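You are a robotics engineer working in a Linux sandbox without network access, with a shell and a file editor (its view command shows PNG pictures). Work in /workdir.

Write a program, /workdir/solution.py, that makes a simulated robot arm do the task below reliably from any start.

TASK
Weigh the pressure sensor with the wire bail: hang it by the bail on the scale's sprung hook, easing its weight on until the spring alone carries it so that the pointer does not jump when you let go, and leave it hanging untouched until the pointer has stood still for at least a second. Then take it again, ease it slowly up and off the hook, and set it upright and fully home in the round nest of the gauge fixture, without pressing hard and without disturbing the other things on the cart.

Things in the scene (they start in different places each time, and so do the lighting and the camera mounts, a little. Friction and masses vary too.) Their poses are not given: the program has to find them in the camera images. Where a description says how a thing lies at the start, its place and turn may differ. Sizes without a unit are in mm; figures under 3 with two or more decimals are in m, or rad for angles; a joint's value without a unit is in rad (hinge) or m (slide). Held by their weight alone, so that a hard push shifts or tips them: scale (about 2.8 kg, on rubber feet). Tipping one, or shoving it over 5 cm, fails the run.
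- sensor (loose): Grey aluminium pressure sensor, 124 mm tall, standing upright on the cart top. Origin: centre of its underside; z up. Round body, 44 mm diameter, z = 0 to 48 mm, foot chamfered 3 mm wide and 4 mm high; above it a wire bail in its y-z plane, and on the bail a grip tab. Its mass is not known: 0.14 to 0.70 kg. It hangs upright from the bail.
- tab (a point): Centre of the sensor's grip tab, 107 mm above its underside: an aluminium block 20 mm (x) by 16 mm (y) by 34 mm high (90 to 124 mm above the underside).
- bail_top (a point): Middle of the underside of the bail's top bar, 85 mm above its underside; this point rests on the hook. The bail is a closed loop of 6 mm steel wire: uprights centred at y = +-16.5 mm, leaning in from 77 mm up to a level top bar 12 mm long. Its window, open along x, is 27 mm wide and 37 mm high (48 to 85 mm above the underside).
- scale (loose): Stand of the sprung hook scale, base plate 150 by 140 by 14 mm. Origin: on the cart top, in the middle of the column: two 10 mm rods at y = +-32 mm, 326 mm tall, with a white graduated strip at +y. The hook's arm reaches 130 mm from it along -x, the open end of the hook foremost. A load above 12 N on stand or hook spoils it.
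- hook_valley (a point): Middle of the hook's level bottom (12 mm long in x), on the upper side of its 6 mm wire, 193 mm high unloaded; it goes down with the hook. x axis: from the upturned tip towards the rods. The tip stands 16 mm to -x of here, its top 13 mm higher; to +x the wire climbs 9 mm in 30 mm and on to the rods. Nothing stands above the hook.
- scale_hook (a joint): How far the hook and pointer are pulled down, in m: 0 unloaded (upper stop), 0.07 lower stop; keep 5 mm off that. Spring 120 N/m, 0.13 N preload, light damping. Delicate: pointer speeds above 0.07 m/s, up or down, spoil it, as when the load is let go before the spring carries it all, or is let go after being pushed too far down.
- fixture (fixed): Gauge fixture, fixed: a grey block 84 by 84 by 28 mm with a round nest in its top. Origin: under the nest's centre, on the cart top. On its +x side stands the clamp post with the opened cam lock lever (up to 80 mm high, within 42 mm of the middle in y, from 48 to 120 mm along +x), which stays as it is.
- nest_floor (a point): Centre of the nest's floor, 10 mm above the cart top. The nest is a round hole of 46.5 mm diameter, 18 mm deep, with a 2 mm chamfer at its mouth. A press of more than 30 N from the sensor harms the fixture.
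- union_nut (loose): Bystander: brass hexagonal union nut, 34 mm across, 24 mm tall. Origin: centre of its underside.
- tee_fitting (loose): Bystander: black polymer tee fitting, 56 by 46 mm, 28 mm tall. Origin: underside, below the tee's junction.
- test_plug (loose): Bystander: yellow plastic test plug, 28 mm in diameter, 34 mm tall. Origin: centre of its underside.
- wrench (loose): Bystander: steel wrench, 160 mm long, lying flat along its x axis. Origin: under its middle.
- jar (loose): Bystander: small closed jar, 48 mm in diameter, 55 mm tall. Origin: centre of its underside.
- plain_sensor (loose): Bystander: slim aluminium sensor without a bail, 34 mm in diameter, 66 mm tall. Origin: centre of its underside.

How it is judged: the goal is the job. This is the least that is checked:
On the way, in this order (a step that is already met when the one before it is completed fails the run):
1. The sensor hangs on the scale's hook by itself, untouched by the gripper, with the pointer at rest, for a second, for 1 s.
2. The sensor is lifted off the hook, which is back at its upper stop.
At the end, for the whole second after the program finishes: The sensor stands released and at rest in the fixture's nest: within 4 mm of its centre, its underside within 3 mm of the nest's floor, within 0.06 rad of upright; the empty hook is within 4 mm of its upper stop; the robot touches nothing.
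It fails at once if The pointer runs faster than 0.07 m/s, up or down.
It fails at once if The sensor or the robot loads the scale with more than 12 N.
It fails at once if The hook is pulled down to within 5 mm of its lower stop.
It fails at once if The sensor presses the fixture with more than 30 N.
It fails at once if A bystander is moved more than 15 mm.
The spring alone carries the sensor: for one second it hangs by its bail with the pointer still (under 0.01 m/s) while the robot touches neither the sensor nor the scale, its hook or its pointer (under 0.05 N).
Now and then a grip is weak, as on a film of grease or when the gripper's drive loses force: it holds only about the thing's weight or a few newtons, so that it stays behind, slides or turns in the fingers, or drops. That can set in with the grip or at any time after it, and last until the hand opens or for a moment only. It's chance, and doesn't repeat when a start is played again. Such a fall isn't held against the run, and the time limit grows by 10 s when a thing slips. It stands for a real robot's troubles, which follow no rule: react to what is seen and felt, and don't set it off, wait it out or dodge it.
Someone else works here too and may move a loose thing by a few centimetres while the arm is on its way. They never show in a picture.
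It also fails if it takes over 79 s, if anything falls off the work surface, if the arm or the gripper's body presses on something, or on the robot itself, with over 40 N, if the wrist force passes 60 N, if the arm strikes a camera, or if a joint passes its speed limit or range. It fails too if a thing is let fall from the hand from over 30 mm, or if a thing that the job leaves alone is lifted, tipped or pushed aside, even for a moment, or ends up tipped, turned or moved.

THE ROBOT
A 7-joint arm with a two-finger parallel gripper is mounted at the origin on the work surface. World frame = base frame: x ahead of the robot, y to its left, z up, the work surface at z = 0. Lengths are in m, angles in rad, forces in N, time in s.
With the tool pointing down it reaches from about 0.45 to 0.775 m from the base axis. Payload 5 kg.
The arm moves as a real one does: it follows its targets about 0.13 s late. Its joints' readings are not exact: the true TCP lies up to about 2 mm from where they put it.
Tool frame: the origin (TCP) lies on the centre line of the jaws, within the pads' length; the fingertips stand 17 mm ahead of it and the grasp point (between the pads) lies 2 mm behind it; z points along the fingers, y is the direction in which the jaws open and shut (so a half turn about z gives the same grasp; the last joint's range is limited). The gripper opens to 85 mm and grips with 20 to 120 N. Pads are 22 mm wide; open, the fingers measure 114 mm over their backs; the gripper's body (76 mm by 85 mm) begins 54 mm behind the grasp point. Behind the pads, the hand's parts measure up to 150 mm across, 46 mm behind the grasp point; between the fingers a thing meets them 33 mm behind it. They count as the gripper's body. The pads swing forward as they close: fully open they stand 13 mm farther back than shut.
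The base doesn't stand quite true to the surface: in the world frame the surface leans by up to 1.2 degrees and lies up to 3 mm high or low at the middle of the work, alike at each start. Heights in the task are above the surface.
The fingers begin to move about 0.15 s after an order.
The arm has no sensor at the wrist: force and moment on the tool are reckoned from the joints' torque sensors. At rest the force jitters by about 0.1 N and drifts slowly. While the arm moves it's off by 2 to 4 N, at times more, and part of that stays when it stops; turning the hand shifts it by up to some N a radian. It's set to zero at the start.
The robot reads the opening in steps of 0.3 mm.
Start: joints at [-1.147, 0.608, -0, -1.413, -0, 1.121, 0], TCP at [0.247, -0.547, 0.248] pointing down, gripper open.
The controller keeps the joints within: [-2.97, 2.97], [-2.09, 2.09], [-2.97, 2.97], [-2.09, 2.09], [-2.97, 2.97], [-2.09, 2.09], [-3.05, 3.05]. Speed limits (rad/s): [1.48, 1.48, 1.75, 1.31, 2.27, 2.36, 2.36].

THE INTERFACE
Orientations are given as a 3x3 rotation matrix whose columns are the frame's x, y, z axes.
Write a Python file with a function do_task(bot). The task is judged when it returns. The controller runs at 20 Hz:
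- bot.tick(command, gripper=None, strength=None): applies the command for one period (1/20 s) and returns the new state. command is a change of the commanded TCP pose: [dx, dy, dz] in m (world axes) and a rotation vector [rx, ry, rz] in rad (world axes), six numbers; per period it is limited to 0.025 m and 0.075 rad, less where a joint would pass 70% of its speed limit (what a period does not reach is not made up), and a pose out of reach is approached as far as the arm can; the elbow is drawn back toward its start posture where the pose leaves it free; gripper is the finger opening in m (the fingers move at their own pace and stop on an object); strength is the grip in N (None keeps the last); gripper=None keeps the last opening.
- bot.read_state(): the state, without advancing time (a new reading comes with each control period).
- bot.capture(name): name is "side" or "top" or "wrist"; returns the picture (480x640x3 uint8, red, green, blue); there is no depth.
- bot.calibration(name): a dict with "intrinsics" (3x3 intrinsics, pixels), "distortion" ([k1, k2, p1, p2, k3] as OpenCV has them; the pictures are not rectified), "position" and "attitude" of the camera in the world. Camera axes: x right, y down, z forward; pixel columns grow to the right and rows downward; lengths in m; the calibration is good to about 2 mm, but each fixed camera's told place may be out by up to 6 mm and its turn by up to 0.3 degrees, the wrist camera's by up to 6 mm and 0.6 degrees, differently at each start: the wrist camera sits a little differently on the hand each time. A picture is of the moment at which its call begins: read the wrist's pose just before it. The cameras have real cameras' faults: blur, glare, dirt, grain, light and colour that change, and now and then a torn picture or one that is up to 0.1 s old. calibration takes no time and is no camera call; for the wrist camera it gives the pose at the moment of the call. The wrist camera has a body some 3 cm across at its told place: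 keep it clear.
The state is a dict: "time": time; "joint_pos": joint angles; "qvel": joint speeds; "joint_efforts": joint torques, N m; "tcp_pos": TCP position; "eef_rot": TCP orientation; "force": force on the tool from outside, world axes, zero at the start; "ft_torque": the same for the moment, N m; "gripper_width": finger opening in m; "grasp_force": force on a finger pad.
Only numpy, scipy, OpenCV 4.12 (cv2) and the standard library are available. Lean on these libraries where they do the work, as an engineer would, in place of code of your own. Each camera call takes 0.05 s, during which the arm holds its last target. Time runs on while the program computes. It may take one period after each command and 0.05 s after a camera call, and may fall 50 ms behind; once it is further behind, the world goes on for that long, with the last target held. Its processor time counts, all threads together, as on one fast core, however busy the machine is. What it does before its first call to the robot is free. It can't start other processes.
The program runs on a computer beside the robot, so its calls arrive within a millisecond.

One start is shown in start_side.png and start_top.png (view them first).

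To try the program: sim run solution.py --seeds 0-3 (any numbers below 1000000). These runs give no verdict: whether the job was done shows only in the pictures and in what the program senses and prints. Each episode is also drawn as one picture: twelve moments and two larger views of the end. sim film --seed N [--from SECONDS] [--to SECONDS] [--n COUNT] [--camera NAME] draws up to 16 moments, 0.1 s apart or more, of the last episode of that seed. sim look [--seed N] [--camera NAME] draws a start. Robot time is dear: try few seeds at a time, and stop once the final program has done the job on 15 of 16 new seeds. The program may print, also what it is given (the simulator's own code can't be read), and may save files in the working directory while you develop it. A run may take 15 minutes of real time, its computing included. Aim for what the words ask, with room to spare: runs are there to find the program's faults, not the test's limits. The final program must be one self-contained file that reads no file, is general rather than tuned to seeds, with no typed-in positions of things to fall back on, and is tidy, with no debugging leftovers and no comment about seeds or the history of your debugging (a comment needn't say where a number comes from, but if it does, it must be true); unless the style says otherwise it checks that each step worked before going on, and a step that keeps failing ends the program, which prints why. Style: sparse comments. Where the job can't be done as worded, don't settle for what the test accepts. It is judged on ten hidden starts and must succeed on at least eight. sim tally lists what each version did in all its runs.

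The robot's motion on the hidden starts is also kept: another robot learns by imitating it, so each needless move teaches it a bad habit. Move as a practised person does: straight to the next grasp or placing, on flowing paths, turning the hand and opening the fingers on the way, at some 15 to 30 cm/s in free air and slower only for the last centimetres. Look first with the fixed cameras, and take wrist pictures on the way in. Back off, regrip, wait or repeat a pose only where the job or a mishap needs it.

View /workdir/start_side.png

View /workdir/start_top.png

```bash
cd /workdir; ls -la; sim --help; nproc; python3 -V; python3 -c "import scipy,numpy,cv2;print(scipy.__version__,numpy.__version__,cv2.__version__)"
```

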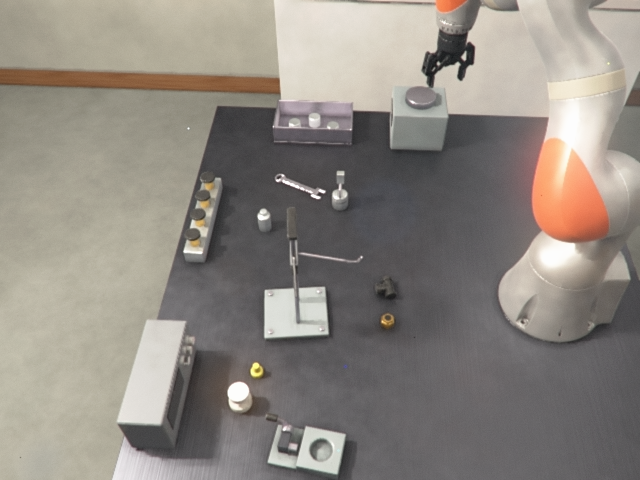

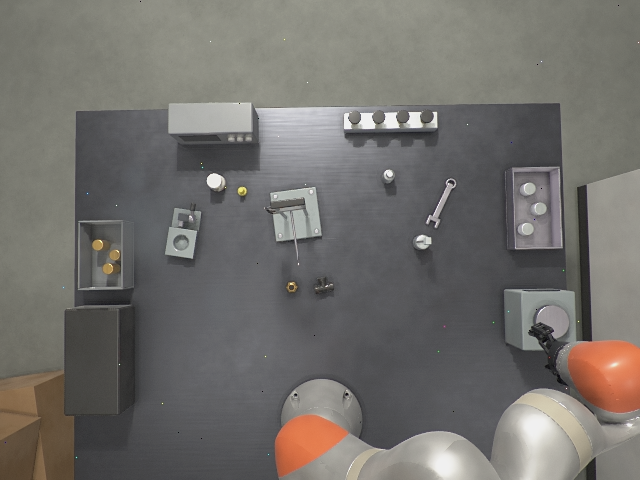

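```text
total 732
drwxr-xr-x  3 agent agent   4096 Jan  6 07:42 .
drwxr-xr-x 23 root  root    4096 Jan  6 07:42 ..
drwxr-xr-x  2 agent agent   4096 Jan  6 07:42 pics
-rw-r--r--  1 agent agent 377802 Jan  1  1970 start_side.png
-rw-r--r--  1 agent agent 354763 Jan  1  1970 start_top.png
usage: sim [-h] {run,look,film,tally} ...

positional arguments:
  {run,look,film,tally}

options:
  -h, --help            show this help message and exit
4
Python 3.13.15
1.16.1 2.3.5 4.12.0
```

```bash
cd /workdir; for c in run look film tally; do sim $c --help; done; for s in 1 2 3 4 5 6; do sim look --seed $s; done; ls pics
```

```text
usage: sim run [-h] [--seeds SEEDS] [--film] program

positional arguments:
  program

options:
  -h, --help     show this help message and exit
  --seeds SEEDS
  --film
usage: sim look [-h] [--seed SEED] [--camera CAMERA]

options:
  -h, --help       show this help message and exit
  --seed SEED
  --camera CAMERA
usage: sim film [-h] [--seed SEED] [--from START] [--to STOP] [--n N]
                [--camera CAMERA]

options:
  -h, --help       show this help message and exit
  --seed SEED
  --from START
  --to STOP
  --n N
  --camera CAMERA
usage: sim tally [-h] [program]

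positional arguments:
  program

options:
  -h, --help  show this help message and exit
picture: /workdir/pics/look_1.png
picture: /workdir/pics/look_2.png
picture: /workdir/pics/look_3.png
picture: /workdir/pics/look_4.png
picture: /workdir/pics/look_5.png
picture: /workdir/pics/look_6.png
look_1.png
look_2.png
look_3.png
look_4.png
look_5.png
look_6.png
```

```bash
cd /workdir; cat > probe.py <<'E'
import numpy as np, cv2, pickle, time, os
def do_task(bot):
    d={}
    s=bot.read_state(); print(s)
    for n in ('side','top','wrist'):
        d[n]=(bot.calibration(n),[bot.capture(n) for _ in range(3)])
        print(n,d[n][0])
    d['s']=s
    os.makedirs('data',exist_ok=True)
    pickle.dump(d,open('data/p_%d.pkl'%(time.time()*1000),'wb'))
E
sim run probe.py --seeds 0; ls data pics; python3 -c "
import cv2;print(cv2.imread('pics/look_1.png').shape)"
```

View /workdir/pics/look_1.png

```text
seed 0: ran (1.75 s)
  peaks (forces smoothed over 0.04 s; joint_speed as a share of its limit): {'wrist_N': 0.03, 'joint_speed': 0.0}
  printed:
    {'time': 0.0, 'joint_pos': array([-1.14700238e+00,  6.07798752e-01,  4.59425050e-06, -1.41319868e+00,
           -3.70746490e-08,  1.12059319e+00,  4.63418981e-06]), 'qvel': array([-0.00207986, -0.00064815, -0.0014248 , -0.00016483,  0.00076955,
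            0.00302846,  0.00035053]), 'joint_efforts': array([ 4.87528046e-01, -5.82145739e+01, -2.08197753e-01,  2.39640906e+01,
           -6.22928749e-01, -1.22748681e-02,  5.01785329e-03]), 'tcp_pos': array([ 0.2467314 , -0.5469114 ,  0.24832232]), 'eef_rot': array([[ 4.11220947e-01, -9.11535700e-01,  3.19780651e-06],
           [-9.11535700e-01, -4.11220947e-01, -7.89562909e-07],
           [ 2.03471980e-06, -2.59022999e-06, -1.00000000e+00]]), 'force': array([0., 0., 0.]), 'ft_torque': array([-0.00136607, -0.00088362, -0.00205479]), 'grasp_force': 0.0, 'gripper_width': 0.08526}
    side {'intrinsics': array([[605.06666667,   0.        , 336.3       ],
           [  0.        , 605.06666667, 253.76666667],
           [  0.        ,   0.        ,   1.        ]]), 'distortion': array([-0.0024,  0.    ,  0.    ,  0.    ,  0.    ]), 'position': array([0.49874795, 0.89497838, 1.20997934]), 'attitude': array([[-0.99620035, -0.07909828,  0.03644621],
           [-0.08381134,  0.75693725, -0.64809078],
           [ 0.02367537, -0.64868287, -0.76069049]])}
    top {'intrinsics': array([[462.02      ,   0.        , 323.15333333],
           [  0.        , 462.16      , 241.62666667],
           [  0.        ,   0.        ,   1.        ]]), 'distortion': array([ 5.900e-03, -4.444e-02, -1.500e-04, -7.000e-05,  3.001e-02]), 'position': array([ 0.4679544 , -0.02452125,  1.41184858]), 'attitude': array([[-0.00733864, -0.99786591,  0.06488273],
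           [-0.99997219,  0.00723679, -0.00180464],
           [ 0.00133125, -0.06489417, -0.99789126]])}
    wrist {'intrinsics': array([[487.65333333,   0.        , 324.00666667],
           [  0.        , 487.65333333, 237.15333333],
           [  0.        ,   0.        ,   1.        ]]), 'distortion': array([0., 0., 0., 0., 0.]), 'position': array([ 0.29640833, -0.6050806 ,  0.37376497]), 'attitude': array([[-0.91133125, -0.39409264, -0.11902249],
           [-0.4116721 ,  0.87325063,  0.26069027],
           [ 0.00120035,  0.28657343, -0.95805753]])}
1 run
data:
p_1799221535577.pkl

pics:
look_1.png
look_2.png
look_3.png
look_4.png
look_5.png
look_6.png
(480, 640, 3)
```

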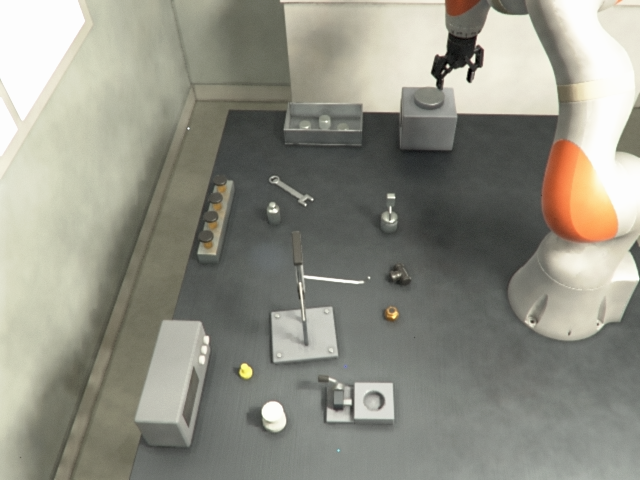

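```bash
cd /workdir; sed -i 's/; print(s)//; /print(n,d/d' probe.py; for s in 1 2 3 4 5 6 7 8 9 10 11; do sim run probe.py --seeds $s >/dev/null; done; i=0; for f in $(ls data/p_*.pkl); do mv $f data/s$i.pkl; i=$((i+1)); done; ls data pics
cat > m.py <<'E'
import pickle,cv2,numpy as np
for n in ('top','side'):
  for k in range(2):
    ims=[pickle.load(open(f'data/s{i}.pkl','rb'))[n][1][0][:,:,::-1] for i in range(6*k,6*k+6)]
    cv2.imwrite(f'm_{n}{k}.png',np.vstack([np.hstack(ims[:3]),np.hstack(ims[3:])]))
for i in range(12):
    d=pickle.load(open(f'data/s{i}.pkl','rb'));s=d['s'];c=d['wrist'][0]
    print(d['top'][0]['position'].round(3),d['side'][0]['position'].round(3),(s['eef_rot'].T@(c['position']-s['tcp_pos'])).round(4),(s['eef_rot'].T@c['attitude'])[:,2].round(3),c['intrinsics'][0])
print(s['eef_rot'].T@c['attitude'])
cv2.imwrite('w.png',d['wrist'][1][0][:,:,::-1])
E
python3 m.py
```

View /workdir/m_top0.png

View /workdir/m_side1.png

View /workdir/w.png

```text
data:
s0.pkl
s1.pkl
s10.pkl
s11.pkl
s2.pkl
s3.pkl
s4.pkl
s5.pkl
s6.pkl
s7.pkl
s8.pkl
s9.pkl

pics:
look_1.png
look_2.png
look_3.png
look_4.png
look_5.png
look_6.png
[ 0.468 -0.025  1.412] [0.499 0.895 1.21 ] [ 0.0735 -0.0214 -0.1254] [-0.287  0.001  0.958] [487.65333333   0.         324.00666667]
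[ 0.45  -0.014  1.434] [0.498 0.91  1.225] [ 0.0735 -0.0214 -0.1254] [-0.287  0.001  0.958] [487.65333333   0.         324.00666667]
[0.461 0.002 1.441] [0.495 0.913 1.248] [ 0.0735 -0.0214 -0.1254] [-0.287  0.001  0.958] [487.65333333   0.         324.00666667]
[ 0.475 -0.014  1.439] [0.478 0.919 1.211] [ 0.0735 -0.0214 -0.1254] [-0.287  0.001  0.958] [487.65333333   0.         324.00666667]
[ 0.452 -0.027  1.435] [0.514 0.881 1.24 ] [ 0.0735 -0.0214 -0.1254] [-0.287  0.001  0.958] [487.65333333   0.         324.00666667]
[ 0.461 -0.003  1.423] [0.48  0.907 1.23 ] [ 0.0735 -0.0214 -0.1254] [-0.287  0.001  0.958] [487.65333333   0.         324.00666667]
[ 0.488 -0.029  1.425] [0.499 0.897 1.223] [ 0.0735 -0.0214 -0.1254] [-0.287  0.001  0.958] [487.65333333   0.         324.00666667]
[ 0.449 -0.023  1.417] [0.481 0.891 1.23 ] [ 0.0735 -0.0214 -0.1254] [-0.287  0.001  0.958] [487.65333333   0.         324.00666667]
[ 0.481 -0.006  1.43 ] [0.513 0.897 1.249] [ 0.0735 -0.0214 -0.1254] [-0.287  0.001  0.958] [487.65333333   0.         324.00666667]
[ 0.461 -0.015  1.438] [0.512 0.911 1.233] [ 0.0735 -0.0214 -0.1254] [-0.287  0.001  0.958] [487.65333333   0.         324.00666667]
[ 0.488 -0.022  1.442] [0.514 0.915 1.247] [ 0.0735 -0.0214 -0.1254] [-0.287  0.001  0.958] [487.65333333   0.         324.00666667]
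[ 0.458 -0.022  1.444] [0.506 0.893 1.252] [ 0.0735 -0.0214 -0.1254] [-0.287  0.001  0.958] [487.65333333   0.         324.00666667]
[[ 4.91353519e-04 -9.58063420e-01 -2.86555828e-01]
 [ 9.99999159e-01  1.26733339e-04  1.29096844e-03]
 [-1.20051346e-03 -2.86556222e-01  9.58062676e-01]]
```

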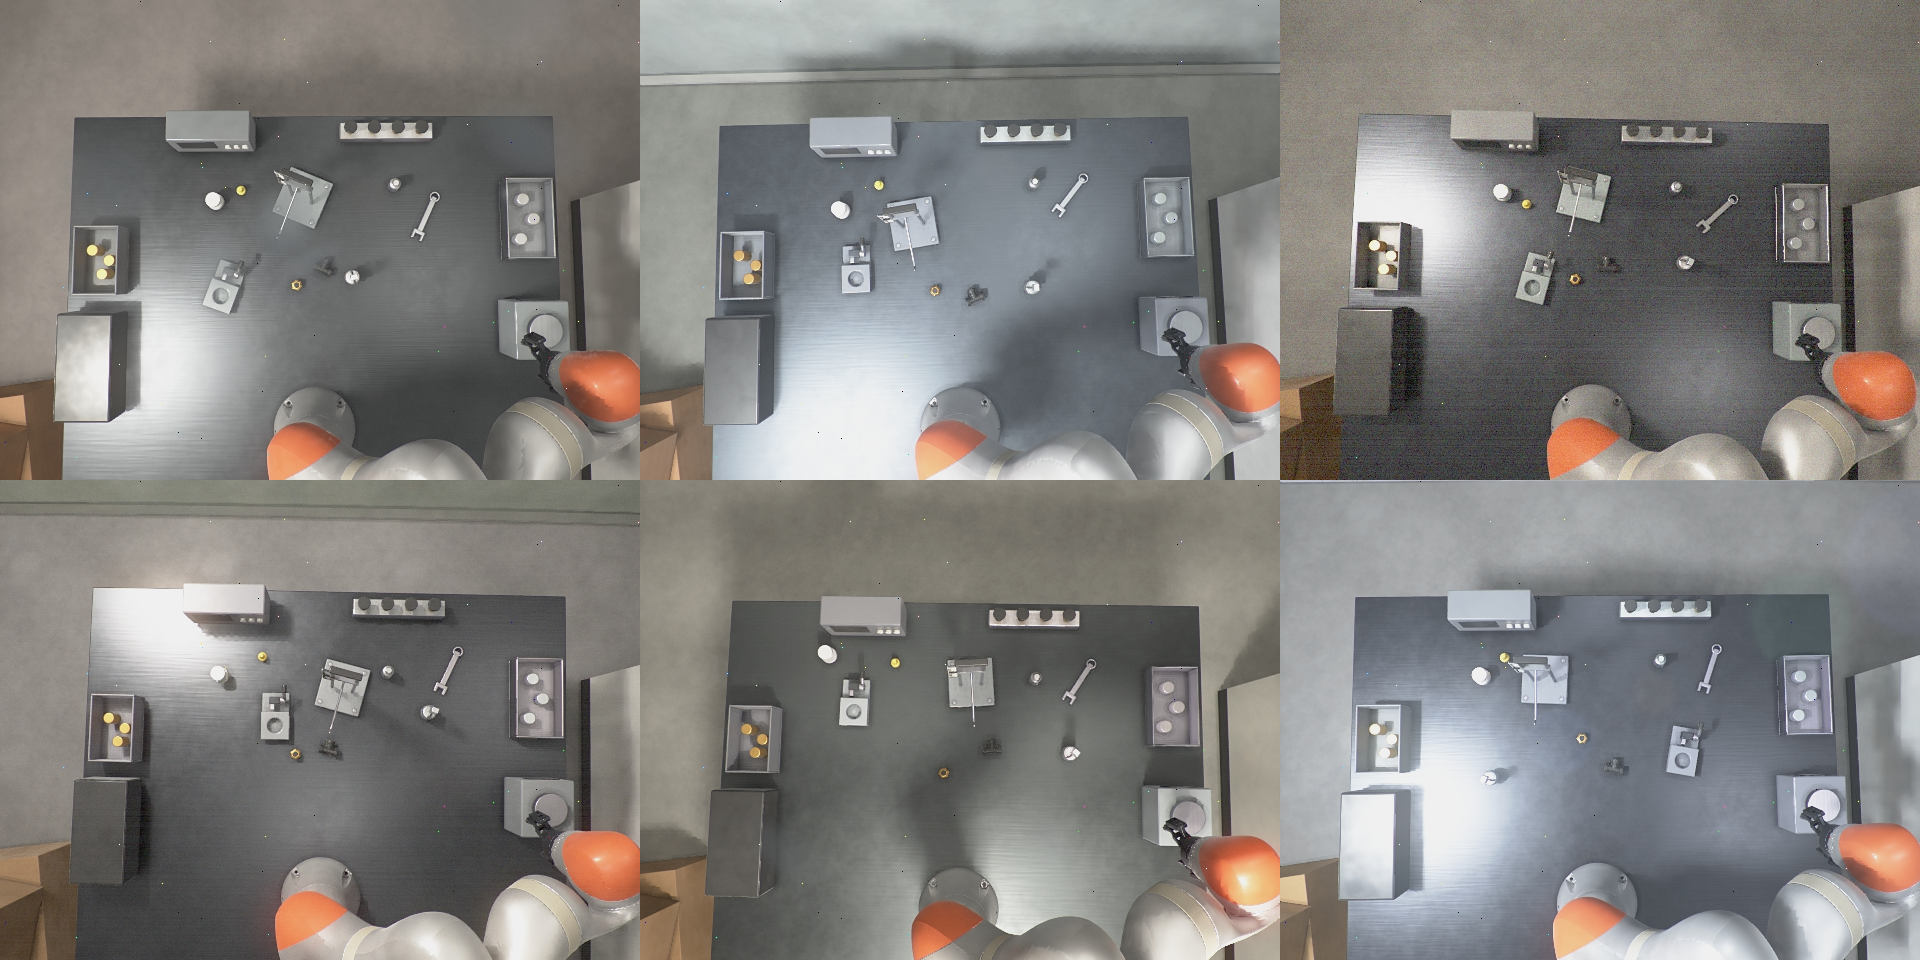

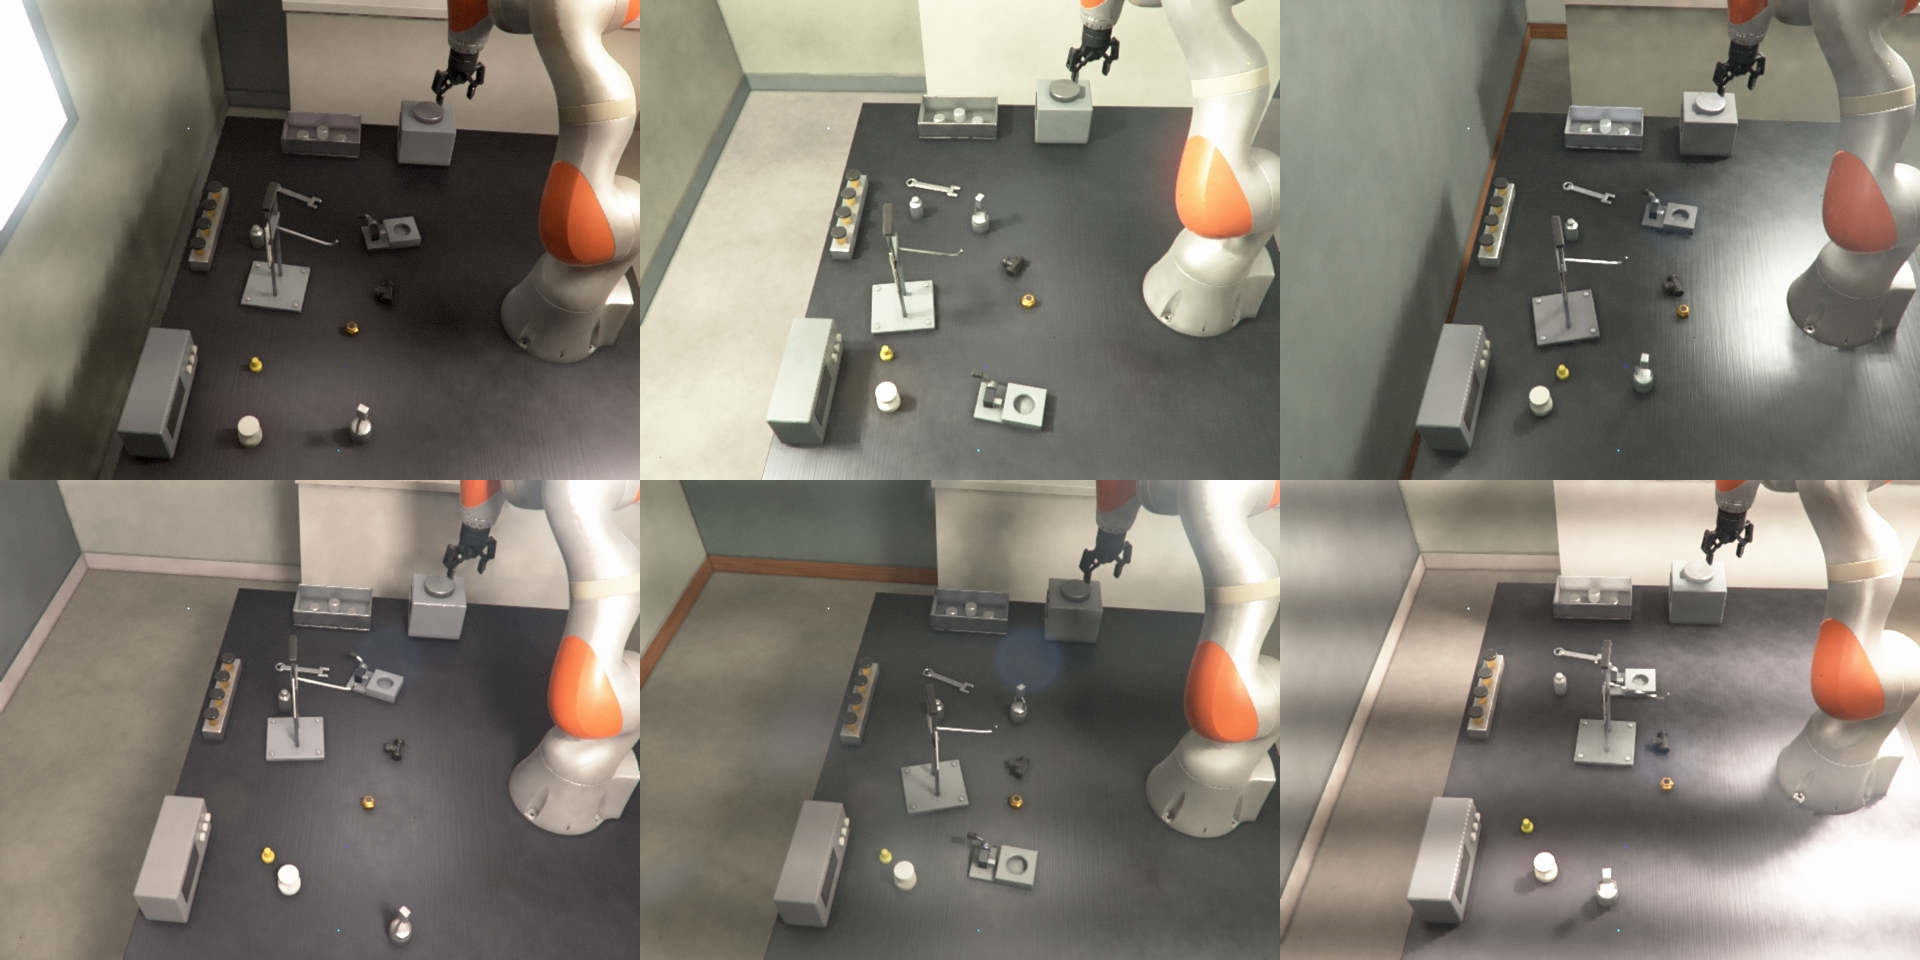

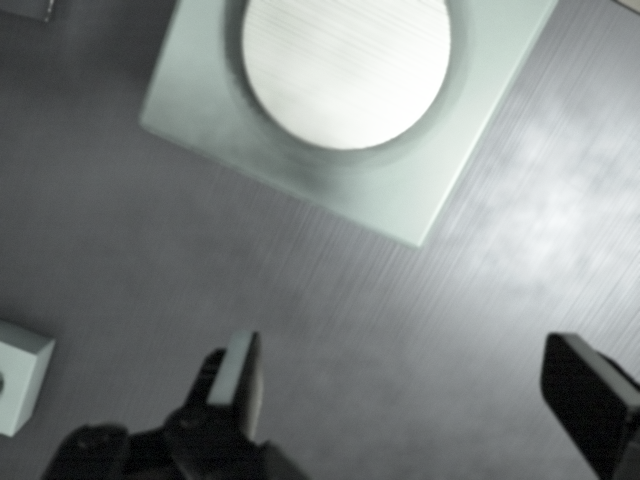

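```bash
cd /workdir; cat > m.py <<'E'
import pickle,cv2,numpy as np
def im(i,n): return np.mean(pickle.load(open(f'data/s{i}.pkl','rb'))[n][1],0).astype(np.uint8)[:,:,::-1]
z=lambda a:cv2.resize(a,None,fx=3,fy=3,interpolation=cv2.INTER_CUBIC)
cv2.imwrite('z.png',np.vstack([np.hstack([z(im(7,'side')[170:440,200:500]),z(im(8,'side')[170:440,220:520])]),np.hstack([z(im(7,'top')[130:330,160:460]),z(im(8,'top')[130:330,160:460])])]))
E
python3 m.py
```

View /workdir/z.png

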